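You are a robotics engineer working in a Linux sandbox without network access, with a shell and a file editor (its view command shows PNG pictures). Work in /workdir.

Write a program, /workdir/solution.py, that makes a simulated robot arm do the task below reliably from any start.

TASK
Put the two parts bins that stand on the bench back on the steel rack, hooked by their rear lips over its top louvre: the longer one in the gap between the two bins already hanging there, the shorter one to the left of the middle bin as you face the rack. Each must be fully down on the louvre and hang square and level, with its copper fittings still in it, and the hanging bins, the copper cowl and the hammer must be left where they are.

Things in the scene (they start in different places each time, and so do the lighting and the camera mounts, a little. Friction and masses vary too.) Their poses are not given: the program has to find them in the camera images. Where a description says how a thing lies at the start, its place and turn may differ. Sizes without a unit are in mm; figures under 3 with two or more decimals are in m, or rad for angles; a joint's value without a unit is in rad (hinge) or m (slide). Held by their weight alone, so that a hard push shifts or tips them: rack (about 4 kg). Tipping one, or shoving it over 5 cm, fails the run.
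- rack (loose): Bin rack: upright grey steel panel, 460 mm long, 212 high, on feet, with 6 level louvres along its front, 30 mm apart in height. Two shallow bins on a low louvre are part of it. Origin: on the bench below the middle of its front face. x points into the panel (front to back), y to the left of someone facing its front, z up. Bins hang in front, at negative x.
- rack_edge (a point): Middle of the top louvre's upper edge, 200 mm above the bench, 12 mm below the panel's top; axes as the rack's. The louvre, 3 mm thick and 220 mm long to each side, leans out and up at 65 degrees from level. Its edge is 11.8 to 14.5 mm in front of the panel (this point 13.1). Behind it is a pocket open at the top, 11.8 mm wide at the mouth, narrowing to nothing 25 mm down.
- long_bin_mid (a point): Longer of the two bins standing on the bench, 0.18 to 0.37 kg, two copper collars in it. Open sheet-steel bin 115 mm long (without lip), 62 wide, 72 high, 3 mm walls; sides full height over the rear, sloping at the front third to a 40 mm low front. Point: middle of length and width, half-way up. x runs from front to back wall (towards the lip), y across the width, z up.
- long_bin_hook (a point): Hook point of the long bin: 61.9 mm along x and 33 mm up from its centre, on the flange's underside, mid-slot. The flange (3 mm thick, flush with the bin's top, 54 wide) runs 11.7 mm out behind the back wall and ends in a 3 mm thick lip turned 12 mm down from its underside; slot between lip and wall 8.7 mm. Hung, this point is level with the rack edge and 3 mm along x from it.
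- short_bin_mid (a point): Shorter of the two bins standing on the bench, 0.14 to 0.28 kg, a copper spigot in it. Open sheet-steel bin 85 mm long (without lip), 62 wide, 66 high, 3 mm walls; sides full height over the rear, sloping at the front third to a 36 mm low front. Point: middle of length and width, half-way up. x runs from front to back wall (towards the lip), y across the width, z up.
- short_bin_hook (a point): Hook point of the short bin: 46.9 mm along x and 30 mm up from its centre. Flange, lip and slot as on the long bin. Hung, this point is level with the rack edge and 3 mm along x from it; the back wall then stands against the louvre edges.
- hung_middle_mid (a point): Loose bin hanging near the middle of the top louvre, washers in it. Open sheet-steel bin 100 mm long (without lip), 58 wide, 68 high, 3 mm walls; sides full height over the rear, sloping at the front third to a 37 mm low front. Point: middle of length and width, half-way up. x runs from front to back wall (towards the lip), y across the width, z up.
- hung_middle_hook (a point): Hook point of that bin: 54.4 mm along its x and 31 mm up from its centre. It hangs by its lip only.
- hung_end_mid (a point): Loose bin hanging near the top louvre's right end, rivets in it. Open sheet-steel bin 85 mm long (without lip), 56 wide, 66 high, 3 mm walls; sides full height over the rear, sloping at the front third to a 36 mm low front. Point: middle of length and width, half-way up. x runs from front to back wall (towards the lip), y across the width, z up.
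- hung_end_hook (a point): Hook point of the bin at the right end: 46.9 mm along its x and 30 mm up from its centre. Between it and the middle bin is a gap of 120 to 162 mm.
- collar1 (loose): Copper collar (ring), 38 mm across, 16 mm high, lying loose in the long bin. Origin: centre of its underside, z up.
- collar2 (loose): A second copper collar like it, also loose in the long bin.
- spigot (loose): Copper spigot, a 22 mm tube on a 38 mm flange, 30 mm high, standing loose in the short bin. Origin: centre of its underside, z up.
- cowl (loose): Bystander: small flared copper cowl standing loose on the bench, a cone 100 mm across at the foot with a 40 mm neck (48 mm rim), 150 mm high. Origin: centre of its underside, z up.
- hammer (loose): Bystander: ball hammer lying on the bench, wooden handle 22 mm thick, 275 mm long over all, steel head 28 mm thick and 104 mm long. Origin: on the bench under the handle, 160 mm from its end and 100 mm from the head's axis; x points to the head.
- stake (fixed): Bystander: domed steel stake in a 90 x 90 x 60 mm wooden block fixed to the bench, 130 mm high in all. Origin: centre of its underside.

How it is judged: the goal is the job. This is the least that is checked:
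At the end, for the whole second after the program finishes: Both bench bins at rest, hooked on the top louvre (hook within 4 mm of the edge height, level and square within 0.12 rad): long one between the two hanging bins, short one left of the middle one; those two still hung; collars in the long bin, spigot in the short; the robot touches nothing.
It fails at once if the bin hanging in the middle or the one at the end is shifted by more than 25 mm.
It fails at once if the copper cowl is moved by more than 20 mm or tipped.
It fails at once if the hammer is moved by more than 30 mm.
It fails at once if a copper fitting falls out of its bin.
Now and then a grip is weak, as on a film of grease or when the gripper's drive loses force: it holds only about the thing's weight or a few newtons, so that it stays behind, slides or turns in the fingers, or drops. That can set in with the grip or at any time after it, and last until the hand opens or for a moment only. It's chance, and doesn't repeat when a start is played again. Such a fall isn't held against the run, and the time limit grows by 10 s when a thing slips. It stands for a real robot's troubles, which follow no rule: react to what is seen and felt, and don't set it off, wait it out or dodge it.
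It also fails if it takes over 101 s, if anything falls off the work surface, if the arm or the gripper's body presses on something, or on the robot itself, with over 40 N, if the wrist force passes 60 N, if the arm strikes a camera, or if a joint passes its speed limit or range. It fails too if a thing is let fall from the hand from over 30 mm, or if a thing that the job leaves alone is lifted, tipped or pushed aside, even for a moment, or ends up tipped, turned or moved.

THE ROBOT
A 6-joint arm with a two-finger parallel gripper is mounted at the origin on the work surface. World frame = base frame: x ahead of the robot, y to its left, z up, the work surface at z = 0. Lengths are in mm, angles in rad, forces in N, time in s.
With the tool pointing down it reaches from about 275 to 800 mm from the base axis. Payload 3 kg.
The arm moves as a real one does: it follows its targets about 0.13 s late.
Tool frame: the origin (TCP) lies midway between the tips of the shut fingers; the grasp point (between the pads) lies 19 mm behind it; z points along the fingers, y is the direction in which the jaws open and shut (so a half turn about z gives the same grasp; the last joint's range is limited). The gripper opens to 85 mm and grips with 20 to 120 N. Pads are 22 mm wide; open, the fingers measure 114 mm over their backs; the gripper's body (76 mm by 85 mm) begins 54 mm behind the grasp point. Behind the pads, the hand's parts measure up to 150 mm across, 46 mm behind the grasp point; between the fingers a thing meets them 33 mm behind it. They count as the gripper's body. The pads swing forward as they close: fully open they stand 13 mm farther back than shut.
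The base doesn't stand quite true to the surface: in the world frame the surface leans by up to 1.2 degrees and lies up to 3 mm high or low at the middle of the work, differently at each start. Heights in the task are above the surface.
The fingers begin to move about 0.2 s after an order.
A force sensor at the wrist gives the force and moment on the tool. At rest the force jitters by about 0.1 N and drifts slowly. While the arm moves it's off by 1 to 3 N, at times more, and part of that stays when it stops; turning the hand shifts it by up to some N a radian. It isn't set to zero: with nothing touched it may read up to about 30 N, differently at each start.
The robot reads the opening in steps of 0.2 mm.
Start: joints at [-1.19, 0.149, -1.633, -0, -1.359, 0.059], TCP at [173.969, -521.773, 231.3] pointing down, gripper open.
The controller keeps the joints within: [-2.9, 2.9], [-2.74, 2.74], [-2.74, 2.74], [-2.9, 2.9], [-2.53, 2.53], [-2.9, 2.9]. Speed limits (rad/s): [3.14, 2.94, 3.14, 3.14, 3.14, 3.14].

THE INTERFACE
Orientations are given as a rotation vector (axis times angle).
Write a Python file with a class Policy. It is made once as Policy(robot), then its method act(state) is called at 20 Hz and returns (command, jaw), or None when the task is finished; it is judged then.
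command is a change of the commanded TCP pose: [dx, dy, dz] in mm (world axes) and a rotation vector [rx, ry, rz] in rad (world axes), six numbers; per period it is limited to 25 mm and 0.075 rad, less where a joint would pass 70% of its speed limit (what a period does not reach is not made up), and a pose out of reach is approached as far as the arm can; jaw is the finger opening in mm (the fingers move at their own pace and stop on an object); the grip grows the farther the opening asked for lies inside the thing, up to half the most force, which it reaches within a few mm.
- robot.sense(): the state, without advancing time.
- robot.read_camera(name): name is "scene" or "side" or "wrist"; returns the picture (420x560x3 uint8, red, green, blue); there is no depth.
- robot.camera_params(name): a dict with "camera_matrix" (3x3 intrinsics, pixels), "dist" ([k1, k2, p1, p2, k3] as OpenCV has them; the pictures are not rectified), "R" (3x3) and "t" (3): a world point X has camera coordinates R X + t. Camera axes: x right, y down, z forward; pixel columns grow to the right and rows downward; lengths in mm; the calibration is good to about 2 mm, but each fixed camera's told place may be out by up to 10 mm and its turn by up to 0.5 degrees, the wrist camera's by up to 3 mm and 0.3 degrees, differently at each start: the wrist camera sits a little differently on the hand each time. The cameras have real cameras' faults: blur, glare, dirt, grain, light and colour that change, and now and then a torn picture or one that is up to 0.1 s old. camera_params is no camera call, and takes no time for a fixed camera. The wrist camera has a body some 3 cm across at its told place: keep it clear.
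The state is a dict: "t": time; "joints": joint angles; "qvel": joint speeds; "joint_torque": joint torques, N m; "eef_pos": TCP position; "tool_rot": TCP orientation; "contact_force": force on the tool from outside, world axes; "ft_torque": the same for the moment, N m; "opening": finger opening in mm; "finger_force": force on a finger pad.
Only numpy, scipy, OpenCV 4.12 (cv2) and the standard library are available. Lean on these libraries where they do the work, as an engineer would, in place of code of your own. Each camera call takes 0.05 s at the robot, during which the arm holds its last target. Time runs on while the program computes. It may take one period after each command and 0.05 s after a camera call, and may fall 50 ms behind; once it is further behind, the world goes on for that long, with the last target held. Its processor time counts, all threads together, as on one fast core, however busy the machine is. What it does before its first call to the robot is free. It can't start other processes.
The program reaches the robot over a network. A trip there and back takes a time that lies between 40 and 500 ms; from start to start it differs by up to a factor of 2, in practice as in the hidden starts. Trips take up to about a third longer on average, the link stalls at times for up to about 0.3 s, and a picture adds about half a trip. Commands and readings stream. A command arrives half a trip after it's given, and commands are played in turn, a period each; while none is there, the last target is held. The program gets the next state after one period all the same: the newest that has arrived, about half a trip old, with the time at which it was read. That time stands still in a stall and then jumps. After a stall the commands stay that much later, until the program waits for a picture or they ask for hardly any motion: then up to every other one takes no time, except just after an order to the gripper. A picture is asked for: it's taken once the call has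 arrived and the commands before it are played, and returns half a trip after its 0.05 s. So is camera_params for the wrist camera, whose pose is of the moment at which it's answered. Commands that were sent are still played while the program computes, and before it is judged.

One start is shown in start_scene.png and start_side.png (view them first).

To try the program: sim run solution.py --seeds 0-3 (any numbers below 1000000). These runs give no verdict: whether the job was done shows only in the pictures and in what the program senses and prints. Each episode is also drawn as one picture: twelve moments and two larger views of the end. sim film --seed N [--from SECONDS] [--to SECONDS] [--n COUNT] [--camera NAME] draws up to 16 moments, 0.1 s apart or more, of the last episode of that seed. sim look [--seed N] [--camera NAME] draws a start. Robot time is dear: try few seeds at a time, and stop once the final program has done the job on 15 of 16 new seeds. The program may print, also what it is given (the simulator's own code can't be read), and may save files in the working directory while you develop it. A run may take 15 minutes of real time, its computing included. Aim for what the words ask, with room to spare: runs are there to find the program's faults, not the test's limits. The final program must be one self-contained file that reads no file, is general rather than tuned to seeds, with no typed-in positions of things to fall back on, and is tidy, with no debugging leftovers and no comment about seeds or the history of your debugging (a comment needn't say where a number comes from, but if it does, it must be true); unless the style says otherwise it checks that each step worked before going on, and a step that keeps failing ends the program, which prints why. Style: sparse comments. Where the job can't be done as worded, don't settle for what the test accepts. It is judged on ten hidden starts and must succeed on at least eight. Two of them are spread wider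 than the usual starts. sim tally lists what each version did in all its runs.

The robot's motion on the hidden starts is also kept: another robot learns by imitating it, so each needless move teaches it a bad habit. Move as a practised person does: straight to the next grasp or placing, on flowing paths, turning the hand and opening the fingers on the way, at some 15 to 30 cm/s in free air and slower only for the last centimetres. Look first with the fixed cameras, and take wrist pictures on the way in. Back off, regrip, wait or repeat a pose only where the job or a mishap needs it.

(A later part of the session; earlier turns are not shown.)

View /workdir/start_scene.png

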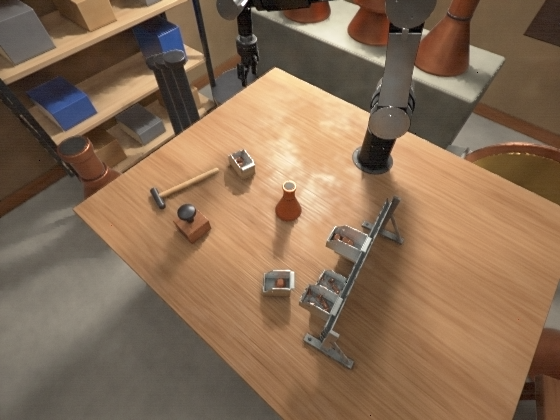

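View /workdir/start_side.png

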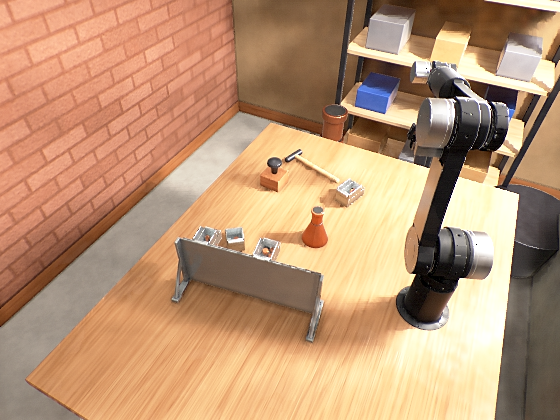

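```bash
cd /workdir && wc solution.py && sed -n 1,520p solution.py
```

```bash
cd /workdir && sed -n 520,1200p solution.py; cat t2.py
```

```text
  990  5900 46082 solution.py
"""Hangs the two bench bins on the top louvre of the rack.

Things are found by fitting their outlines to the edges in the pictures: roughly with the fixed
cameras, then closely with the wrist camera. The hook is seated by feel. Lengths are in mm.
"""
from collections import Counter
from itertools import product

import cv2
import numpy as np
from numpy.linalg import inv
from scipy.interpolate import interp1d
from scipy.ndimage import maximum_filter, uniform_filter1d
from scipy.spatial import ConvexHull
from scipy.spatial.transform import Rotation

cv2.setNumThreads(1)

WALL = 3.0
FLANGE = 11.7
BEAD = 0.2
LABEL = 2.5
EDGE_X, EDGE_Z = -13.1, 200.0
HUNG_HOOK_X = EDGE_X + 3.0


def pose(x=0.0, y=0.0, z=0.0, yaw=0.0, pitch=0.0, roll=0.0):
    ca, sa, cb, sb, cc, sc = (f(a) for a in (yaw, pitch, roll) for f in (np.cos, np.sin))
    return np.array([[ca * cb, ca * sb * sc - sa * cc, ca * sb * cc + sa * sc, x],
                     [sa * cb, sa * sb * sc + ca * cc, sa * sb * cc - ca * sc, y],
                     [-sb, cb * sc, cb * cc, z],
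                     [0.0, 0.0, 0.0, 1.0]])


def coords(T):
    return np.r_[T[:3, 3], Rotation.from_matrix(T[:3, :3]).as_euler('ZYX')]


def apply(T, points):
    return points @ T[:3, :3].T + T[:3, 3]


def wrap(angle):
    return (angle + np.pi) % (2 * np.pi) - np.pi


# ---------------------------------------------------------------- shapes

def prism(profile, y0, y1):
    return np.array([(x, y, z) for x, z in profile for y in (y0, y1)], float)


def box(x0, x1, y0, y1, z0, z1):
    return prism([(x0, z0), (x1, z0), (x1, z1), (x0, z1)], y0, y1)


def ring(radius, z):
    a = np.linspace(0, 2 * np.pi, 13)
    return np.c_[radius * np.cos(a), radius * np.sin(a), np.full(len(a), z)]


def mirrored(shapes):
    return [np.array(s, float) * (1, sign, 1) for s in shapes for sign in (1, -1)]


class Shape:
    """Polylines that show as edges in a picture, and convex solids that hide them."""

    def __init__(self, lines, solids):
        self.segments = [np.array(l[i:i + 2], float) for l in lines for i in range(len(l) - 1)]
        hulls = [np.unique(ConvexHull(s).equations.round(4), axis=0) for s in solids]
        self.planes = np.array([np.resize(h, (max(map(len, hulls)), 4)) for h in hulls])
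        self.corners = np.vstack(solids)
        self.hull = ConvexHull(self.corners).equations
        self.cache = {}

    def samples(self, step):
        if step not in self.cache:
            points, tangents = [], []
            for a, b in self.segments:
                length = np.linalg.norm(b - a)
                n = int(round(length / step))
                points += [a + (b - a) * (i + 0.5) / n for i in range(n)]
                tangents += [(b - a) / length] * n
            self.cache[step] = np.array(points), np.array(tangents)
        return self.cache[step]

    def hides(self, points, eye):
        depth = points @ self.planes[..., :3].reshape(-1, 3).T + self.planes[..., 3].ravel() + 0.3
        rate = (eye - points) @ self.planes[..., :3].reshape(-1, 3).T + 1e-9
        cross = -depth / rate
        shape = (len(points), *self.planes.shape[:2])
        enter = np.where(rate < 0, cross, 0.0).reshape(shape).max(2)
        leave = np.where(rate > 0, cross, 1.0).reshape(shape).min(2)
        return (enter < leave).any(1)


class Bin(Shape):
    """Origin in the middle of the underside, x towards the lip."""

    def __init__(self, name, length, width, height, front):
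        self.name, self.length, self.width, self.height = name, length, width, height
        a, b, h, f = length / 2, width / 2, height, front
        ai, bi, toe, knee, tip, fw = a - WALL, b - WALL, 7 - a, -length / 6, a + FLANGE, b - 4
        self.hook = pose(a + 4.4, 0, h - WALL)
        self.unhook = inv(self.hook)
        lines = mirrored([
            [(a, fw, h), (a, b + BEAD, h), (knee, b + BEAD, h)], [(ai, 0, h), (ai, bi - BEAD, h), (knee, bi - BEAD, h)],
            [(knee, b, h), (toe, b, f), (-a, b, f), (-a, 0, f)], [(-ai, bi, f), (-ai, 0, f)],
            [(a, fw, h), (tip, fw, h), (tip, 0, h)],
            [(tip, fw, h), (tip, fw, h - 15), (tip, 0, h - 15)],
            [(a, 0, 0), (a, b, 0), (-a, b, 0), (-a, b / 2, 0)],
            [(ai, 0, WALL), (ai, bi, WALL), (-ai, bi, WALL), (-ai, 0, WALL)],
            [(-a - LABEL, 0, f / 3), (-a - LABEL, 0.6 * b, f / 3)],
            [(a, b, 0), (a, b, h)], [(-a, b, 0), (-a, b, f)]])
        solids = mirrored([prism([(toe, 0), (a, 0), (a, h), (knee, h), (toe, f)], bi, b), box(-a, toe, bi, b, 0, f)])
        solids += [box(-a, a, -b, b, 0, WALL), box(-a, -ai, -b, b, 0, f), box(ai, a, -b, b, 0, h),
                   box(ai, tip, -fw, fw, h - WALL, h), box(tip - WALL, tip, -fw, fw, h - 15, h),
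                   box(-a - LABEL, -a, -0.6 * b, 0.6 * b, f / 3, 0.75 * f)]
        super().__init__(lines, solids)

        # In the hand, the few crosswise edges tell height and pitch, so they are counted thrice.
        crosswise = mirrored([[(ai, 0, WALL), (ai, bi, WALL)], [(-ai, 0, f), (-ai, bi, f)], [(-a, 0, f), (-a, b, f)]])
        inner = mirrored([[(ai, bi, WALL), (ai, bi, h)], [(knee, bi, h), (toe, bi, f)], [(toe, bi, f), (toe, b, f)]])
        self.in_hand = Shape(lines + inner + 2 * crosswise, solids)

    def hung(self, y):
        """Pose in the rack's frame when hanging at y: the play in the hook lets it sag a little."""
        return pose(HUNG_HOOK_X - 0.45, y, EDGE_Z, 0, -0.011) @ self.unhook


LONG = Bin('long', 115, 62, 72, 40)
SHORT = Bin('short', 85, 62, 66, 36)
MIDDLE = Bin('middle', 100, 58, 68, 37)
END = Bin('end', 85, 56, 66, 36)

RACK = Shape(
    mirrored([
        [(0, 0, 212), (0, 230, 212), (23, 230, 212), (23, 222, 212), (3, 222, 212), (3, 0, 212)],
        [(-11.8, 0, 200.6), (-11.8, 220, 200.6), (0, 220, 175.3)],
        [(-14.5, 0, 199.4), (-14.5, 220, 199.4)],
        [(0, 230, 212), (0, 230, 8)], [(23, 230, 212), (23, 230, 8)], [(23, 222, 212), (23, 222, 8)],
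        [(3, 0, 4), (3, 217, 4)],
        [(-46, 217, 6), (-46, 241, 6), (102, 241, 6), (102, 217, 6), (-46, 217, 6)]]),
    [box(0, 3, -230, 230, 4, 212), box(-9, 0, -220, 220, 40, 170),
     prism([(-11.8, 200.6), (-14.5, 199.4), (0, 168.3), (0, 175.3)], -220, 220)]
    + mirrored([box(0, 23, 222, 230, 6, 212)]))

LOWER_LOUVRES = Shape([[(x, -220, z - drop), (x, 220, z - drop)] for drop in (30, 60, 90)
                       for x, z in ((-11.8, 200.6), (-14.5, 199.4))], [box(-1, 0, -220, 220, 40, 170)])
LOW_BINS = Shape([], [box(-90, 0, -130, 130, 0, 85)])
COWL = Shape([ring(50, 1), ring(24, 150), ring(18, 150)],
             [np.vstack([ring(49, 0), ring(20, 100)]), np.vstack([ring(20, 100), ring(24, 150)])])
STAKE = Shape([ring(34, 114)] + mirrored([[(45, 0, z), (45, 45, z), (-45, 45, z), (-45, 0, z)] for z in (0, 60)]
                                         + [[(x, 45, 0), (x, 45, 60)] for x in (45, -45)]),
              [box(-45, 45, -45, 45, 0, 60), np.vstack([ring(12, 60), ring(31, 114), ring(15, 130)])])


def rack_parts(q):
    """q: the rack's six pose coordinates, then the y of the middle and of the end bin."""
    T = pose(*q[:6])
    return [(RACK, T), (MIDDLE, T @ MIDDLE.hung(q[6])), (END, T @ END.hung(q[7]))]


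# ---------------------------------------------------------------- pictures

def lookup(image, uv):
    uv = np.asarray(uv, np.float32)
    flat = uv.reshape(len(uv), -1, 2)
    return cv2.remap(image, flat, None, cv2.INTER_LINEAR).reshape(uv.shape[:-1] + image.shape[2:])


def blur(image, sigma):
    return cv2.GaussianBlur(image, (0, 0), sigma)


def edge_field(image, sigma, surround=0.0):
    """Per pixel, edge strength (up to about 1) times (cos, sin) of twice the angle of the edge's normal."""
    gx, gy = cv2.Sobel(image, -1, 1, 0, scale=1 / 8), cv2.Sobel(image, -1, 0, 1, scale=1 / 8)
    xx, yy, xy = (blur(cv2.transform(g, np.ones((1, image.shape[2]))), sigma) for g in (gx * gx, gy * gy, gx * gy))
    floor = 0.03 ** 2 + 3 * np.median((xx + yy)[::4, ::4])
    energy = (xx + yy + 2 * blur(xx + yy, surround)) / 3 if surround else xx + yy
    return np.dstack([xx - yy, 2 * xy]) / (energy + floor)[..., None].astype(np.float32)


def doubled(normals):
    nx, ny = normals[..., 0], normals[..., 1]
    return np.stack([nx * nx - ny * ny, 2 * nx * ny], -1)


class View:
    """One picture with its calibration. `screens` are posed shapes that only block the sight."""

    def __init__(self, image, params, T, step, screens=()):
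        self.K, self.dist, self.T = params['camera_matrix'], params['dist'], T
        self.eye, self.step, self.screens = inv(T)[:3, 3], step, list(screens)
        self.size = np.array(image.shape[1::-1])
        if np.any(self.dist):
            image = cv2.undistort(image, self.K, self.dist)
        log = np.log(blur(image.astype(np.float32), 0.7) + 12)
        self.warmth = log[..., 0] - log[..., 2]
        self.features = np.dstack([log.mean(2), 1.2 * blur(self.warmth, 0.6)])
        self.field = edge_field(self.features, 0.6, 2.0 if screens else 0)
        self.soft = blur(self.field, 2.5 if screens else 1.0)

    def project(self, points):
        p = apply(self.T, points) @ self.K.T
        return p[..., :2] / np.maximum(p[..., 2:], 1.0)

    def visible(self, parts, others=()):
        """For each part, the edge points (in its own frame) in sight; then all their normals in the picture."""
        kept, normals = [], []
        for shape, T in parts:
            local, tangents = shape.samples(self.step)
            points = apply(T, local)
            uv = self.project(points)
            along = self.project(points + tangents @ T[:3, :3].T) - uv
            span = np.linalg.norm(along, axis=1)
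            keep = np.flatnonzero(((uv > 4) & (uv < self.size - 5)).all(1) & (span > 0.3 * np.median(span)))
            for other, To in [*parts, *others, *self.screens]:
                back = inv(To)
                keep = keep[~other.hides(apply(back, points[keep]), apply(back, self.eye))]
            kept.append(local[keep])
            normals.append(along[keep, ::-1] * (1, -1) / span[keep, None])
        return kept, np.vstack(normals)

    def place(self, parts, kept):
        return self.project(np.vstack([apply(T, p) for (_, T), p in zip(parts, kept)]))

    def support(self, parts, others=(), shifts=((0, 0),)):
        """Summed edge response under the parts' outline for each shift in pixels, and the point count."""
        kept, normals = self.visible(parts, others)
        if not len(normals):
            return np.zeros(len(shifts)), 1
        uv = self.place(parts, kept)[:, None] + np.asarray(shifts)
        found = lookup(self.field, uv)
        return np.einsum('psc,pc->s', found, doubled(normals)), len(normals)

    def score(self, parts, others=()):
        total, count = self.support(parts, others)
        return total[0] / max(count, 30)


def fit(view, build, start, spread, widths, others=(), tries=1):
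    """Coordinates q that draw the outline of build(q) onto the picture's edges.

    Edges are sought across the outline, within ever smaller widths (pixels). Further tries start
    at random within the spread, and the one with the most support wins.
    """
    start, spread = np.array(start, float), np.asarray(spread, float)
    free = np.flatnonzero(spread)
    half = int(8 * widths[0]) + (40 if tries > 1 else 0)
    offsets = np.arange(-half, half + 1) / 2
    parts = build(start)
    kept, normals = view.visible(parts, others)
    if not len(normals):
        return start
    uv = view.place(parts, kept)
    nudged = [view.place(build(start + 0.01 * spread * (np.arange(len(start)) == i)), kept) for i in free]
    slope = 100 * np.einsum('ipc,pc->pi', nudged - uv, normals)
    across = lookup(view.field, uv[:, None] + offsets[:, None] * normals[:, None])
    response = np.float32(np.einsum('psc,pc->ps', across, doubled(normals)))
    outer = (slope[:, :, None] * slope[:, None]).reshape(len(slope), -1)
    rows = np.arange(len(slope)) * len(offsets) + half

    def read(table, z):
        return table.take(rows + np.clip(np.rint(2 * z @ slope.T), -half, half).astype(int), 0)

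    z = np.random.default_rng(0).normal(size=(tries, len(free)))
    z[0] = 0
    for width in widths:
        reach = np.arange(-int(5 * width), int(5 * width) + 1)[None] / 2
        bell = np.exp(-0.5 * (reach / width) ** 2)
        votes = np.maximum(response, 0) ** 2 / np.float32(bell.sum() * (1 + width))
        table = np.dstack([cv2.filter2D(votes, -1, k) for k in (bell, bell * reach)]).reshape(-1, 2)
        for _ in range(5):
            weight, pull = np.moveaxis(read(table, z), 2, 0)
            lhs = (weight @ outer).reshape(len(z), len(free), -1) + np.eye(len(free))
            z = z + np.linalg.solve(lhs, (1.6 * pull @ slope - z)[..., None])[..., 0]
    best = np.argmax(read(response.ravel(), z).sum(1) - 2 * (z ** 2).sum(1))
    start[free] += z[best] * spread[free]
    return start


def extrinsics(params):
    return np.r_[np.c_[params['R'], params['t']], [[0, 0, 0, 1]]]


# ---------------------------------------------------------------- finding things from afar

CELL = 5.0
PLAN = np.stack(np.meshgrid(np.arange(50, 900, CELL), np.arange(-650, 700, CELL)), -1)


def from_above(view, image, z):
    """The picture as a plan (columns x, rows y) of things at height z."""
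    uv = view.project(np.dstack([PLAN, np.full(PLAN.shape[:2], z)])).astype(np.float32)
    return cv2.remap(image, uv, None, cv2.INTER_LINEAR, borderMode=cv2.BORDER_REPLICATE)


def peaks(values, size, count):
    index = np.argwhere(values == maximum_filter(values, size, mode='nearest'))
    return index[np.argsort(-values[tuple(index.T)])[:count]]


def best_of(found):
    return max(found, key=lambda f: f[0])


def grid_of(*axes):
    return np.stack(np.meshgrid(*axes, indexing='ij'), -1).astype(float)


def rack_guesses(views):
    """Places where all cameras see a line as long as the rack's top, at its height."""
    plans = [blur(edge_field(from_above(v, v.features, 206), 0.6), 1.5) for v in views]
    yaws = np.radians(np.arange(0, 180, 3))
    scores = []
    for yaw in yaws:
        normal = np.array([np.cos(yaw), np.sin(yaw)])
        line = np.zeros((97, 97), np.float32)
        end = 225 / CELL * np.array([-normal[1], normal[0]])
        cv2.line(line, np.int32((48 - end).round()), np.int32((48 + end).round()), 1.0)
        response = np.min([p @ doubled(normal).astype(np.float32) for p in plans], 0)
        scores.append(cv2.filter2D(response, -1, line / line.sum(), borderType=cv2.BORDER_CONSTANT))
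    scores = np.array(scores)
    return [(*PLAN[r, c], yaws[scores[:, r, c].argmax()]) for r, c in peaks(scores.max(0), 21, 3)]


def slide_hung(view, q):
    """Places along the louvre, and a score for each pair of them as the middle and the end bin's."""
    T = pose(*q[:6])
    ys = np.arange(-204, 120, 3.0)
    response = []
    for shape in (MIDDLE, END):
        response.append([view.score([(shape, T @ shape.hung(y))], [(RACK, T)]) for y in ys])
    gap = ys[:, None] - ys - (MIDDLE.width + END.width) / 2
    return ys, np.add.outer(*response) - 9.0 * ((gap < 110) | (gap > 172))


def find_rack(views):
    """The rack's coordinates as each camera sees them."""
    grid = grid_of(range(-24, 25, 4), range(-60, 61, 5)).reshape(-1, 2)
    best = (-np.inf,)
    for x, y, yaw in rack_guesses(views):
        for turn in (0, np.pi):
            total, found = 0, []
            for view in views:
                options = []
                for a in yaw + turn + np.radians([-2, 0, 2]):
                    T = pose(x, y, 0, a)
                    moves = grid @ T[:2, :2].T
                    kept, normals = view.visible([(RACK, T)])
                    uv = view.project(apply(T, kept[0])[:, None] + np.c_[moves, 0 * moves[:, 0]])
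                    s = np.einsum('psc,pc->s', lookup(view.soft, uv), doubled(normals)) / len(normals)
                    options.append((s.max(), np.r_[(x, y) + moves[s.argmax()], 0, a, 0, 0]))
                score, q = best_of(options)
                total += score
                found.append(q)
            best = best_of([best, (total, found)])
    found = [fit(v, lambda q: [(RACK, pose(*q))], q, (20, 20, 0, 0.05, 0, 0), (2, 1.2))
             for v, q in zip(views, best[1])]
    slides = [slide_hung(v, q) for v, q in zip(views, found)]
    total = sum(blur(s, 1.0) for _, s in slides)
    hung = slides[0][0][list(np.unravel_index(total.argmax(), total.shape))]
    return [fit(v, rack_parts, np.r_[q, hung], (20, 20, 0, 0.05, 0, 0, 4, 4), (1.5, 1))
            for v, q in zip(views, found)]


def align(views, racks):
    """Shifts the fixed cameras so that they agree on where the rack stands."""
    mean = np.mean(racks, 0)
    for view, q in zip(views, racks):
        view.T = view.T @ pose(*(q[:2] - mean[:2]))
        view.eye = inv(view.T)[:3, 3]
    return mean


def contrast(view, image, z, others):
    """Plan of how far a quantity stands out from the bench around it; zero where the sight is blocked."""
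    plan = from_above(view, image, z)
    level = cv2.medianBlur(np.clip(plan * 40 + 30, 0, 255).astype(np.uint8), 51)
    clear = np.ones(view.size[::-1], np.float32)
    for shape, T in others:
        outline = cv2.convexHull(np.int32(view.project(apply(T, shape.corners))))
        cv2.fillConvexPoly(clear, outline, 0.0)
    return (plan - (level - 29.5) / 40) * from_above(view, clear, z)


def spots(plan, count):
    reach = np.linalg.norm(PLAN, axis=2)
    return [PLAN[r, c] for r, c in peaks(blur(plan, 3.5) * ((reach > 250) & (reach < 850)), 13, count)]


def match(views, shape, spot, yaws, others):
    """Score and (x, y, yaw) of a shape standing near a spot, for each yaw."""
    grid = grid_of(range(-32, 33, 4), range(-32, 33, 4)).reshape(-1, 2)
    found = []
    for yaw in yaws:
        parts = [(shape, pose(*spot, 0, yaw))]
        total, count = 0, 0
        for view in views:
            uv = view.project(np.c_[spot + np.vstack([grid, (0, 0)]), np.full(len(grid) + 1, 50)])
            s, n = view.support(parts, others, uv[:-1] - uv[-1])
            total, count = total + maximum_filter(s.reshape(17, 17), 3).ravel() + 0.1 * s, count + 1.1 * n
        found.append((total.max() / (count + 40), np.r_[spot + grid[total.argmax()], yaw]))
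    return found


def settle(views, shape, guess, others):
    """Fits a standing shape in each fixed picture on its own; returns the score and the mean (x, y, yaw)."""
    total, fits, counts = 0, [], []
    for view in views:
        build = lambda q: [(shape, pose(q[0], q[1], 0, q[2]))]
        q = fit(view, build, guess, (5, 5, 0.06), (1.5, 1), others)
        s, n = view.support(build(q), others)
        total += s[0]
        fits.append(q)
        counts.append(n)
    return total / (sum(counts) + 40), np.average(fits, 0, counts)


def find_bystanders(views, others):
    red = sum(contrast(v, v.features[..., 1], 40, others) for v in views)
    dark = np.min([-contrast(v, v.features[..., 0], 115, others) for v in views], 0)
    parts = []
    for shape, places, yaws in ((COWL, spots(red, 4), [0]), (STAKE, spots(dark, 5), np.radians(range(0, 90, 10)))):
        _, q = best_of([f for spot in places for f in match(views, shape, spot, yaws, others)])
        _, q = best_of(match(views, shape, q[:2], q[2:], others))
        parts.append((shape, pose(q[0], q[1], 0, q[2])))
    return parts


def find_bins(views, shapes, others):
    """The lowest score among, and the poses of, the given bins standing on the bench."""
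    grey = sum(np.maximum(-contrast(v, v.warmth, 45, others), 0) for v in views)
    yaws = np.radians(range(0, 360, 12))
    rough = []
    for spot in spots(grey, 5):
        rough.append((*best_of(match(views, SHORT, spot, yaws[::2], others)), spot))
    options = {shape: [] for shape in shapes}
    for _, q, spot in sorted(rough, key=lambda r: -r[0])[:3]:
        for shape in shapes:
            found = match(views, shape, (spot + q[:2]) / 2, yaws, others)
            values = np.array([f[0] for f in found])
            tops = np.flatnonzero(values == maximum_filter(values, 7, mode='wrap'))
            for i in tops[np.argsort(-values[tops])[:2]]:
                options[shape].append(settle(views, shape, found[i][1], others))
    apart = lambda pick: len(pick) < 2 or np.linalg.norm(pick[0][1][:2] - pick[1][1][:2]) > 60
    picks = [pick for pick in product(*options.values()) if apart(pick)]
    pick = max(picks, key=lambda pick: sum(f[0] for f in pick), default=[(0.0, np.zeros(3))] * len(shapes))
    return min(f[0] for f in pick), {shape: pose(q[0], q[1], 0, q[2]) for shape, (_, q) in zip(shapes, pick)}


# ---------------------------------------------------------------- the hand
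# The hand's frame has its origin at the TCP, z up the fingers and x away from the wrist camera.

FLIP = np.diag([-1.0, 1.0, -1.0, 1.0])
GRIP_X, GRIP_DEPTH = 6.0, 38.0
JAW_OPEN, JAW_SHUT, JAW_RELEASE = 82.0, 52.0, 75.0
LOOK_Z = 210.0
HAND_BULK = Shape([], [box(-45, 45, -85, 85, -10, 170), box(-100, 55, -55, 55, 110, 400)])


def hand_pose(state):
    T = np.eye(4)
    T[:3, :3], T[:3, 3] = Rotation.from_rotvec(state['tool_rot']).as_matrix(), state['eef_pos']
    return T @ FLIP


def slab(half_x, profile):
    return np.array([(x, y, z) for y, z in profile for x in (-half_x, half_x)], float)


def hand_solids(opening):
    y, z = opening / 2, 13 * (opening / 85) ** 2.5
    return mirrored([slab(12, [(y + 1, z - 1), (y + 10, z - 1), (y + 16, z + 34), (y + 1, z + 40)]),
                     slab(18, [(y + 1, z + 46), (y + 13, z + 46), (y + 5, z + 75), (y - 14, z + 75)]),
                     slab(13, [(y + 12, z + 44), (y + 34, z + 44), (y + 34, z + 62), (y / 2 + 50, 112), (25, 112)])]
                    ) + [box(-20, 20, -43, 43, 83, 130)]


def hand_points(opening, camera):
    body = [box(-39, 39, -43, 43, z, z + 25) for z in range(75, 230, 50)]
    lens = camera + 16 * np.vstack([np.eye(3), -np.eye(3)])
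    solids = hand_solids(opening) + body
    return np.vstack([*solids, *((s + np.roll(s, k, 0)) / 2 for s in solids for k in (1, 2)), lens])


def clearance(points, route, obstacles):
    """Least distance between points carried along a route and the obstacles' hulls."""
    cloud = np.vstack([apply(pose(*c), points) for c in route])
    gaps = []
    for shape, T in obstacles:
        local = apply(inv(T), cloud)
        gaps.append((local @ shape.hull[:, :3].T + shape.hull[:, 3]).max(1).min())
    return min(gaps)


def reachable(T):
    """Coordinates of a hand pose, with the yaw in the span that the last joint can turn through."""
    c = coords(T)
    behind = np.arctan2(c[1], c[0]) + np.pi
    c[3] = behind + np.clip(wrap(c[3] - behind), -2.85, 2.85)
    return c


# ---------------------------------------------------------------- paths

DT = 0.05
METRIC = np.array([1, 1, 1, 220, 220, 220.0])
CRUISE, ACCEL = 270.0, 600.0


def rounded(corners, radius):
    """Closely spaced points along a polyline with rounded corners."""
    corners = np.array(corners) * METRIC
    points = [corners[:1]]
    for before, at, after in zip(corners, corners[1:], corners[2:]):
        a, b = (at + (p - at) * min(0.5 if inner else 0.9, radius / (np.linalg.norm(p - at) + 1e-9))
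```

```text
        a, b = (at + (p - at) * min(0.5 if inner else 0.9, radius / (np.linalg.norm(p - at) + 1e-9))
                for p, inner in ((before, len(points) > 1), (after, len(points) < len(corners) - 2)))
        u = np.linspace(0, 1, 40)[:, None]
        points.append((1 - u) ** 2 * a + 2 * u * (1 - u) * at + u ** 2 * b)
    points = np.vstack(points + [corners[-1:]])
    s = np.r_[0, np.cumsum(np.linalg.norm(np.diff(points, axis=0), axis=1) + 1e-9)]
    return interp1d(s, points, axis=0)(np.linspace(0, s[-1], max(int(s[-1]), 20))) / METRIC


def timed(path, speed=CRUISE, start_speed=CRUISE, end_speed=CRUISE):
    """One pose per period along a path; start and end speed hold over its first and last 10 mm."""
    steps = np.diff(path * METRIC, axis=0)
    ds = np.linalg.norm(steps, axis=1) + 1e-9
    s = np.r_[0, np.cumsum(ds)]
    bend = np.linalg.norm(np.diff(steps / ds[:, None], axis=0), axis=1) / ds[1:]
    v = np.r_[0, np.minimum(speed, np.sqrt(1.5 * ACCEL / (bend + 1e-9))), 0]
    v = np.minimum(v, np.where(s < 10, start_speed, CRUISE))
    v = np.minimum(v, np.where(s > s[-1] - 10, end_speed, CRUISE))
    v = np.sqrt((v ** 2 + 2 * ACCEL * np.abs(s[:, None] - s)).min(1))
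    t = np.r_[0, np.cumsum(2 * ds / (v[1:] + v[:-1] + 1e-6))]
    poses = interp1d(t, path, axis=0)(np.linspace(0, t[-1], int(t[-1] / DT) + 2))
    return uniform_filter1d(np.vstack([poses, poses[-1:]]), 3, axis=0, mode='nearest')


def raised(c, dz):
    return c + np.array([0, 0, dz, 0, 0, 0])


# ---------------------------------------------------------------- finding things from close by

# Edge scores: enough in a fixed picture, in a wrist picture, for a bin standing free, and beyond doubt.
SEEN_AFAR, SEEN, SEEN_WHOLE, SURE = 0.17, 0.38, 0.58, 0.82


def seek(view, parts, moves):
    """The translations out of a grid that bring the parts' outline nearest to edges, with their scores."""
    kept, normals = view.visible(parts)
    if not len(normals):
        return [(0.0, np.zeros(3))]
    points = np.vstack([apply(T, p) for (_, T), p in zip(parts, kept)])[::3]
    found = lookup(view.soft, view.project(points[:, None] + moves.reshape(-1, 3)))
    score = np.einsum('psc,pc->s', found, doubled(normals[::3])).reshape(moves.shape[:-1]) / max(len(points), 20)
    return [(score[tuple(i)], moves[tuple(i)]) for i in peaks(score, 3, 2)]


def polish(view, build, q, spread, tries=30):
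    """Score and coordinates of the best fit near q."""
    q = fit(view, build, q, spread, (3, 2, 1.2, 0.8), tries=tries)
    q = fit(view, build, q, spread, (1, 0.7))
    return view.score(build(q)), q


def locate_standing(view, shape, T, yaws, reach, count=2):
    """Score, pose and shape of a bin standing near T, turned by about one of the yaws."""
    c, r = coords(T), np.arange(-reach, reach + 1, 3)
    starts = []
    for yaw in c[3] + np.asarray(yaws):
        score, move = seek(view, [(shape, pose(*c[:3], yaw, *c[4:]))], grid_of(r, r, [0]))[0]
        starts.append((score, np.r_[c[:3] + move, yaw, c[4:]]))
    score, q = best_of([polish(view, lambda q: [(shape, pose(*q))], q, (3, 3, 5, 0.04, 0.005, 0.005), 12)
                        for _, q in sorted(starts, key=lambda s: -s[0])[:count]])
    return score, pose(*q), shape


def identify(view, shape, T, shapes):
    """Score, pose and shape of the bin near T. It may be another one than thought, or face the other way."""
    found = locate_standing(view, shape, T, np.radians([-12, -6, 0, 6, 12]), 36)
    if found[0] < SURE:
        found = best_of([found, locate_standing(view, shape, T, np.radians(range(0, 360, 12)), 54)])
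    level = pose(*found[1][:2, 3], T[2, 3], coords(found[1])[3])
    return best_of([found] + [locate_standing(view, other, level, [turn], 30, 1)
                              for other in shapes for turn in (0, np.pi) if turn or other is not shape])


def locate_held(view, shape, hand, grip):
    """Score and pose in the hand's frame of a held bin that was last at `grip`, and may have slipped."""
    pivot = pose(0, 0, 24)
    build = lambda q: [(shape.in_hand, hand @ pivot @ pose(*q) @ inv(pivot) @ grip)]
    score, q = polish(view, build, np.zeros(6), (2, 2, 2.5, 0.002, 0.012, 0.001))
    if score < SURE:
        moves = grid_of(np.arange(-12, 13, 1.5), [q[1]], np.arange(-28, 7, 2)) @ hand[:3, :3].T
        starts = []
        for pitch in np.arange(-0.6, 0.61, 0.05):
            found, move = seek(view, build([0, 0, 0, 0, pitch, 0]), moves)[0]
            starts.append((found, np.r_[move @ hand[:3, :3], 0, pitch, 0]))
        slipped = best_of([polish(view, build, start, (2, 1, 2.5, 0.002, 0.025, 0.001), 20)
                           for _, start in sorted(starts, key=lambda s: -s[0])[:4]])
        if slipped[0] > score + 0.03:
            score, q = slipped
    return score, inv(hand) @ build(q)[0][1]


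# How far each of the rack's coordinates may move in a fit: all of them, or only its position.
RACK_LAYOUT = (2, 2, 4, 0.008, 0.004, 0.006, 3, 3)
RACK_PLACE = (1.5, 1.5, 2, 0.001, 0, 0, 0, 0)


def locate_rack(view, q, hung, spread, reach):
    """Score and coordinates of the rack, seen along with the bins hung on it so far (poses in its frame)."""
    def build(q):
        T = pose(*q[:6])
        return rack_parts(q) + [(LOWER_LOUVRES, T)] + [(shape, T @ P) for shape, P in hung.items()]

    r = np.arange(-reach, reach + 1, 2)
    moves = seek(view, build(q), grid_of(r, r, r[::2] / 2))
    return best_of([polish(view, build, q + np.r_[move, np.zeros(5)], spread, 40) for _, move in moves])


# ---------------------------------------------------------------- the job

TRIES = 3
FIRM, BEARING = 40.0, 7.0


class Mishap(Exception):
    """A step did not work."""


class Policy:
    def __init__(self, robot):
        self.robot = robot
        self.state = None
        self.hung = {}
        self.decoys = []
        self.lost = None
        self.stood = None
        self.steps = self.job()

    def act(self, state):
        self.state = state
        return next(self.steps, None)

    def job(self):
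        self.target, self.jaw = reachable(hand_pose(self.state)), JAW_OPEN
        self.home = self.target
        if not any(self.survey() for _ in range(4)):
            print('Stopped: the fixed cameras do not show the rack and both bins.')
            return
        mishaps = Counter()
        while self.bins:
            shape = self.lost or self.next_bin()
            try:
                if self.lost:
                    yield from self.find_again(shape)
                yield from self.reach(shape)
                yield from self.close(shape)
                yield from self.bring(shape)
                yield from self.hook_on(shape)
                yield from self.let_go(shape)
            except Mishap as why:
                print(f'The {shape.name} bin {why}.')
                mishaps[shape, str(why)] += 1
                if mishaps[shape, str(why)] == TRIES:
                    print(f'Stopped: this happened {TRIES} times.')
                    return

    # Moving

    def command(self, target):
        turn = Rotation.from_matrix(pose(*target)[:3, :3] @ pose(*self.target)[:3, :3].T).as_rotvec()
        step = np.r_[target[:3] - self.target[:3], turn]
        self.target = np.array(target)
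        return step, self.jaw

    def move(self, *corners, radius=60, until=lambda: False, **speeds):
        """Follows a route; brakes on it and returns False as soon as `until` holds."""
        poses = timed(rounded([self.target, *corners], radius), **speeds)
        for i, target in enumerate(poses):
            yield self.command(target)
            if until():
                ahead = np.minimum(i + np.array([0.7, 1.1, 1.25]), len(poses) - 1)
                for target in interp1d(range(len(poses)), poses, axis=0)(ahead):
                    yield self.command(target)
                return False
        return True

    def hold(self, seconds):
        for _ in range(round(seconds / DT)):
            yield self.command(self.target)

    def empty(self):
        return self.state['opening'] < JAW_SHUT + 5

    def carry(self, shape, *corners, **options):
        yield from self.move(*corners, until=self.empty, **options)
        self.check_held(shape)

    def check_held(self, shape):
        if self.empty():
            if np.linalg.norm((hand_pose(self.state) @ self.grip - self.bins[shape])[:2, 3]) > 30:
                self.lost = shape
            raise Mishap('slipped out of the fingers')

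    def obstacles(self, shape):
        T = pose(*self.rack[:6])
        return (rack_parts(self.rack) + self.bystanders + [(LOW_BINS, T)]
                + [(other, T @ P) for other, P in self.hung.items()]
                + [part for part in self.bins.items() if part[0] is not shape])

    def outline(self, opening, held=None):
        points = hand_points(opening, self.mount[:3, 3])
        return np.vstack([points, apply(self.grip, held.samples(15)[0])]) if held else points

    def clear_route(self, routes, points, shape, enough, radius=60):
        """Clearance and route: the first route that keeps clear enough, or else the clearest."""
        obstacles, found = self.obstacles(shape), []
        ends = max(clearance(points, [self.target, route[-1]], obstacles) for route in (routes[0], routes[-1]))
        for route in routes:
            gap = clearance(points, [self.target, *rounded([self.target, *route], radius)[::-12]], obstacles)
            if gap >= min(enough, max(ends - 2, 4)):
                return gap, route
            found.append((gap, route))
        return next(f for f in found if f[0] >= best_of(found)[0] - 1.5)

    # Looking

    def fixed_views(self):
        return [View(self.robot.read_camera(name), self.robot.camera_params(name), T, 7.0)
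                for name, T in self.cameras.items()]

    def survey(self):
        self.cameras = {name: extrinsics(self.robot.camera_params(name)) for name in ('scene', 'side')}
        views = self.fixed_views()
        self.lens = self.robot.camera_params('wrist')
        self.mount = inv(extrinsics(self.lens) @ hand_pose(self.robot.sense()))
        self.rack = align(views, find_rack(views))
        self.cameras = {name: view.T for name, view in zip(self.cameras, views)}
        rack = rack_parts(self.rack)
        known = rack + [(LOW_BINS, pose(*self.rack[:6])), (HAND_BULK, pose(*self.target))]
        self.bystanders = find_bystanders(views, known)
        score, self.bins = find_bins(views, (LONG, SHORT), known + self.bystanders)
        return min(score, *(view.score(rack) for view in views)) > SEEN_AFAR

    def correct(self, shift):
        """Takes the fixed cameras' error, as the wrist camera has shown it, out of all that they saw."""
        move = pose(*shift)
        self.cameras = {name: T @ inv(move) for name, T in self.cameras.items()}
        self.bystanders = [(shape, move @ T) for shape, T in self.bystanders]
        self.bins = {shape: move @ T for shape, T in self.bins.items()}
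        self.rack[:2] += shift

    def find_again(self, shape):
        """Looks for a dropped bin with the fixed cameras, and takes the arm out of their way if need be."""
        self.jaw = JAW_RELEASE
        yield from self.hold(0.3)
        for hidden in (False, True):
            if hidden:
                yield from self.move(*[np.r_[c[:2], 300, c[3:]] for c in (self.target, self.home)])
            known = self.obstacles(shape) + self.decoys + [(HAND_BULK, pose(*self.target))]
            score, found = find_bins(self.fixed_views(), (shape,), known)
            if score > SEEN_AFAR + (0.08 if hidden else 0.15):
                self.bins.update(found)
                self.lost = None
                return
        raise Mishap('is not to be seen standing on the bench')

    def observe(self, locate, enough=SEEN):
        """Score and result of locate(view, hand) on a wrist picture; a poor picture is taken again."""
        yield from self.hold(0.15)
        found = []
        while len(found) < 3 and not any(f[0] > enough for f in found):
            image = self.robot.read_camera('wrist')
            self.state = self.robot.sense()
            hand = hand_pose(self.state)
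            fingers = Shape([], hand_solids(self.state['opening']))
            found.append(locate(View(image, self.lens, inv(hand @ self.mount), 2.5, [(fingers, hand)]), hand))
        return best_of(found)

    def observe_rack(self, shape, spread, reach):
        """Updates the bin's pose in the hand and the rack's coordinates."""
        def locate(view, hand):
            if self.empty():
                return 1.0, self.grip, self.rack
            held, grip = locate_held(view, shape, hand, self.grip)
            view.screens.append((shape, hand @ grip))
            seen, rack = locate_rack(view, self.rack, self.hung, spread, reach)
            return min(held, seen), grip, rack

        score, self.grip, rack = yield from self.observe(locate)
        if self.empty():
            return
        if score < SEEN:
            yield from self.set_down(shape, 'could not be made out together with the rack')
        self.rack = rack
        gap = clearance(self.outline(JAW_RELEASE), [self.over(shape, 0, 0)], self.obstacles(shape))
        if gap < 0 or abs(coords(self.grip)[4]) > 0.5:
            yield from self.set_down(shape, 'has shifted too far in the fingers')

    def slot(self, shape):
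        """Where the bin is to hang."""
        middle, end = self.rack[6:]
        if shape is LONG:
            y = (middle - MIDDLE.width / 2 + end + END.width / 2) / 2
        else:
            y = min(middle + MIDDLE.width / 2 + 36, 158) + shape.width / 2
        return pose(*self.rack[:6]) @ shape.hung(y)

    def on_rack(self, shape):
        return self.bins[shape][2, 3] > EDGE_Z / 2

    def over(self, shape, dx, dz):
        """Hand coordinates that put the hook dx towards the panel from its seat, and dz above it."""
        return reachable(self.slot(shape) @ shape.hook @ pose(dx, 0, dz) @ shape.unhook @ inv(self.grip))

    # The steps

    def sight(self, shape):
        """Goes to above a bin and measures its pose."""
        above = reachable(self.bins[shape] @ pose(GRIP_X))
        above[2], above[4:] = max(LOOK_Z, above[2] + 110), 0
        high = [np.r_[c[:2], max(c[2], 245), c[3:]] for c in (self.target, above)]
        routes = [[above], high[1:], [high[0], above], high]
        yield from self.move(*self.clear_route(routes, self.outline(self.jaw), shape, 20)[1])
        score, T, seen = yield from self.observe(
            lambda view, _: identify(view, shape, self.bins[shape], self.bins), SEEN_WHOLE)
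        if score < SEEN_WHOLE:
            self.decoys.append((shape, self.bins[shape]))
            self.lost = shape
            raise Mishap('does not stand where it was expected')
        shift = (T - self.bins[shape])[:2, 3]
        if self.stood is None and np.linalg.norm(shift) < 35:
            self.correct(shift)
        if seen is not shape:
            self.bins = {shape: self.bins[seen], seen: T}
            raise Mishap('was mistaken for the other one')
        self.bins[shape] = T
        if not self.on_rack(shape):
            self.stood = T

    def grasps(self, shape):
        """Hand coordinates for gripping a bin by its sides; the first is upright, above the centre of mass."""
        T = pose(*coords(self.bins[shape])[:4])
        return [reachable(T @ pose(x, 0, shape.height - 14, 0, lean) @ pose(0, 0, 14 - GRIP_DEPTH))
                for x, lean in ((GRIP_X, 0), (GRIP_X, -0.2), (GRIP_X, -0.4), (GRIP_X - 8, -0.4))]

    def next_bin(self):
        """The long bin first, as its place shows more of the rack, unless it would hang in the other's way."""
        def room(first, second):
            hanging = [(first, self.slot(first))]
            return max(clearance(self.outline(JAW_OPEN), [c, raised(c, 60)], hanging) for c in self.grasps(second))

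        if len(self.bins) == 1:
            return next(iter(self.bins))
        return SHORT if room(LONG, SHORT) < min(12, room(SHORT, LONG)) else LONG

    def reach(self, shape):
        """Brings the open fingers down around a bin."""
        self.jaw = JAW_RELEASE if self.target[2] < LOOK_Z else JAW_OPEN
        yield from self.sight(shape)
        if abs(reachable(self.bins[shape])[3] - self.target[3]) > 0.4:
            yield from self.sight(shape)
        routes = []
        for down in self.grasps(shape):
            along, depth = np.r_[np.cos(down[3]), np.sin(down[3]), np.zeros(4)], self.target[2] - down[2]
            routes.append([raised(down, depth / 2), down])
            routes += [[raised(down + dx * along, depth - 30), raised(down + dx * along, 8), down]
                       for dx in (-25, 25, -50)]
        if self.on_rack(shape):
            routes = routes[:1]
        for jaw in (JAW_OPEN, JAW_RELEASE):
            gap, route = self.clear_route(routes, self.outline(jaw), shape, 10, 30)
            if gap > 8:
                break
        self.jaw = jaw
        if gap < -10:
            raise Mishap('stands where the hand has no room')
        yield from self.move(*route, radius=30, speed=CRUISE if route is routes[0] and gap > 10 else 130, end_speed=80)

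    def close(self, shape):
        """Shuts the fingers gently. The hand rises as the pads swing forward, so as not to press the bin down."""
        x, _, z, _, pitch, _ = coords(inv(pose(*raised(self.target, 1))) @ self.bins[shape])
        self.grip = pose(x, 0, z, 0, pitch)
        for i in range(35):
            self.jaw = max(JAW_SHUT, 70 - 2.5 * i)
            yield self.command(raised(self.target, 0.6 if i < 8 else 0))
            if i >= 8 and not self.empty() and self.state['finger_force'] > FIRM:
                return
        self.jaw = JAW_RELEASE
        yield from self.hold(0.4)
        raise Mishap('was not gripped firmly')

    def bring(self, shape):
        """Carries the bin to above its place, and measures the rack from there."""
        goal = self.over(shape, -10, 98)
        away = -pose(*self.rack[:6])[:3, 0]
        heights = sorted({max(z, self.target[2] + 80) for z in (120, 170, 220, 270)})
        routes = [[self.target + np.r_[away * back + (0, 0, z - self.target[2]), 0, 0, 0], goal]
                  for back in ((0,) if self.on_rack(shape) else (0, 40, 80)) for z in heights]
        _, route = self.clear_route(routes, self.outline(shape.width, shape), shape, 25)
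        yield from self.carry(shape, *route, start_speed=100, end_speed=120)
        yield from self.observe_rack(shape, *((RACK_PLACE, 8) if LONG in self.hung else (RACK_LAYOUT, 18)))
        self.check_held(shape)

    def hook_on(self, shape):
        """Lowers the bin to just above the louvre, measures once more, and seats it.

        A bin that slips out here may catch on the louvre; let_go finds that out.
        """
        route = [self.over(shape, -14, 82), self.over(shape, -8, 26)]
        for _ in range(TRIES):
            if (yield from self.move(*route, radius=20, end_speed=100, until=self.empty)):
                yield from self.observe_rack(shape, RACK_PLACE, 6)
            if self.empty() or (yield from self.seat(shape)):
                return
            clear = self.over(shape, -8, 26)
            route = [raised(self.target, max(5, clear[2] - 4 - self.target[2])), clear]
        yield from self.set_down(shape, 'does not go down on the louvre')

    def seat(self, shape):
        """Takes the lip down the middle of the pocket, then along its slope until the flange bears."""
        axes, unloaded = pose(*self.rack[:6])[:3, :3], self.state['contact_force']
        force = lambda: (self.state['contact_force'] - unloaded) @ axes
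        level = self.over(shape, 0, 0)[2]
        route = [self.over(shape, dx, dz) for dx, dz in ((-2.6, 22), (-2.4, 8), (-0.3, 0.7))]
        yield from self.move(*route, radius=4, speed=30, until=lambda: self.empty() or force()[2] > BEARING)
        stamp = None
        for _ in range(70):
            fresh, stamp = self.state['t'] != stamp, self.state['t']
            push, _, lift = force()
            if self.empty() or (lift > BEARING and abs(self.state['eef_pos'][2] - level) < 4.5):
                return True
            if self.target[2] < level - 9:
                break
            give = 0.01 * push, 0, min(0.016 * lift - 0.22, 0.8)
            yield self.command(self.target + np.r_[fresh * (axes @ give), 0, 0, 0])

        # A weak grip slides instead of passing the force on, so see whether the lip is in the pocket.
        score, grip = yield from self.observe(lambda view, hand: locate_held(view, shape, hand, self.grip))
        if score > SEEN:
            self.grip = grip
        miss = (inv(self.slot(shape) @ shape.hook) @ hand_pose(self.state) @ self.grip @ shape.hook)[:3, 3]
        return score > SEEN and abs(miss[0]) < 3.5 and -4 < miss[2] < 7

    def let_go(self, shape):
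        """Opens the hand, rises, and checks that the bin hangs fully down, square and level."""
        def locate(view, _):
            T = self.slot(shape)
            view.screens.append((shape, T))
            _, rack = locate_rack(view, self.rack, self.hung, RACK_LAYOUT, 4)
            view.screens.pop()
            seat = pose(*rack[:6]) @ shape.hung((inv(pose(*rack[:6])) @ T)[1, 3]) @ shape.hook
            build = lambda q: [(shape, seat @ pose(*q) @ shape.unhook)]
            score, miss = polish(view, build, np.zeros(6), (2, 2, 3, 0.02, 0.03, 0.02), 60)
            return score, miss, rack, build(miss)[0][1]

        self.jaw = JAW_RELEASE
        yield from self.hold(0.25)
        rise = max(self.slot(shape)[2, 3] + shape.height + 40 - self.target[2], 5)
        yield from self.move(raised(self.target, rise), start_speed=70, end_speed=120)
        score, miss, self.rack, self.bins[shape] = yield from self.observe(locate, SEEN + 0.1)
        if score < SEEN + 0.1:
            self.lost = shape
            raise Mishap('did not stay on the rack')
        if abs(miss[2]) > 3 or np.abs(miss[3:]).max() > 0.08:
            raise Mishap('is not fully down on the louvre')
        self.hung[shape] = inv(pose(*self.rack[:6])) @ self.bins.pop(shape)
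        print(f'The {shape.name} bin hangs: hook {miss[2]:+.1f} mm from the edge height, '
              f'square and level within {np.abs(miss[3:]).max():.3f} rad.')

    def set_down(self, shape, why):
        """Takes the bin back to where it was picked up, to be gripped afresh."""
        self.bins[shape] = self.stood
        down = raised(reachable(self.bins[shape] @ inv(self.grip)), 5)
        high = [np.r_[c[:2], 280, c[3:]] for c in (self.target, down)]
        yield from self.carry(shape, *high, raised(down, 50))
        yield from self.hold(0.5)
        self.check_held(shape)
        yield from self.carry(shape, down, end_speed=50)
        self.jaw = JAW_RELEASE
        yield from self.hold(0.5)
        raise Mishap(why)
from show import *
from multiprocessing import Pool
class Rb:
    def __init__(s,d): s.d=d
    def read_camera(s,n): return s.d[n][0]
    def camera_params(s,n): return s.d['scene' if n=='wrist' else n][1]
    def sense(s): return s.d['st']
def one(s):
    d=pickle.load(open(f'd/f{s}.pkl','rb'));p=Policy(Rb(d));p.target=reachable(hand_pose(d['st']))
    import show
    fb=show.find_bins;sp=show.spots;sc=[];S=[]
    def f(*a):
        r=fb(*a);sc.append(r[0]);return r
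    def g(pl,c):
        S[:]=sp(pl,12);return sp(pl,c)
    show.find_bins=f;show.spots=g
    ok=p.survey();show.find_bins=fb;show.spots=sp;v=p.fixed_views()[0];v.image=d['scene'][0]
    ok=(ok,[int(np.argmin(np.linalg.norm(np.array(S)-T[:2,3],axis=1))) for T in p.bins.values()])
    im=draw(v,list(p.bins.items())+p.bystanders+rack_parts(p.rack)[1:],1.3,(150,120,460,380))[:335,:400]
    cv2.putText(im,str(s),(5,20),0,.6,(255,0,0),2)
    return f'{s} {ok} {sc[0]:.2f} {p.rack[[0,1,3,6,7]].round(1)} {[coords(T)[[0,1,3]].round(1) for T in p.bins.values()]}',im
if __name__=='__main__':
    r=Pool(4).map(one,[1007]+list(range(30,54))+list(range(24)))
    for l,_ in r: print(l)
    tile([i for _,i in r[:25]],5)
```

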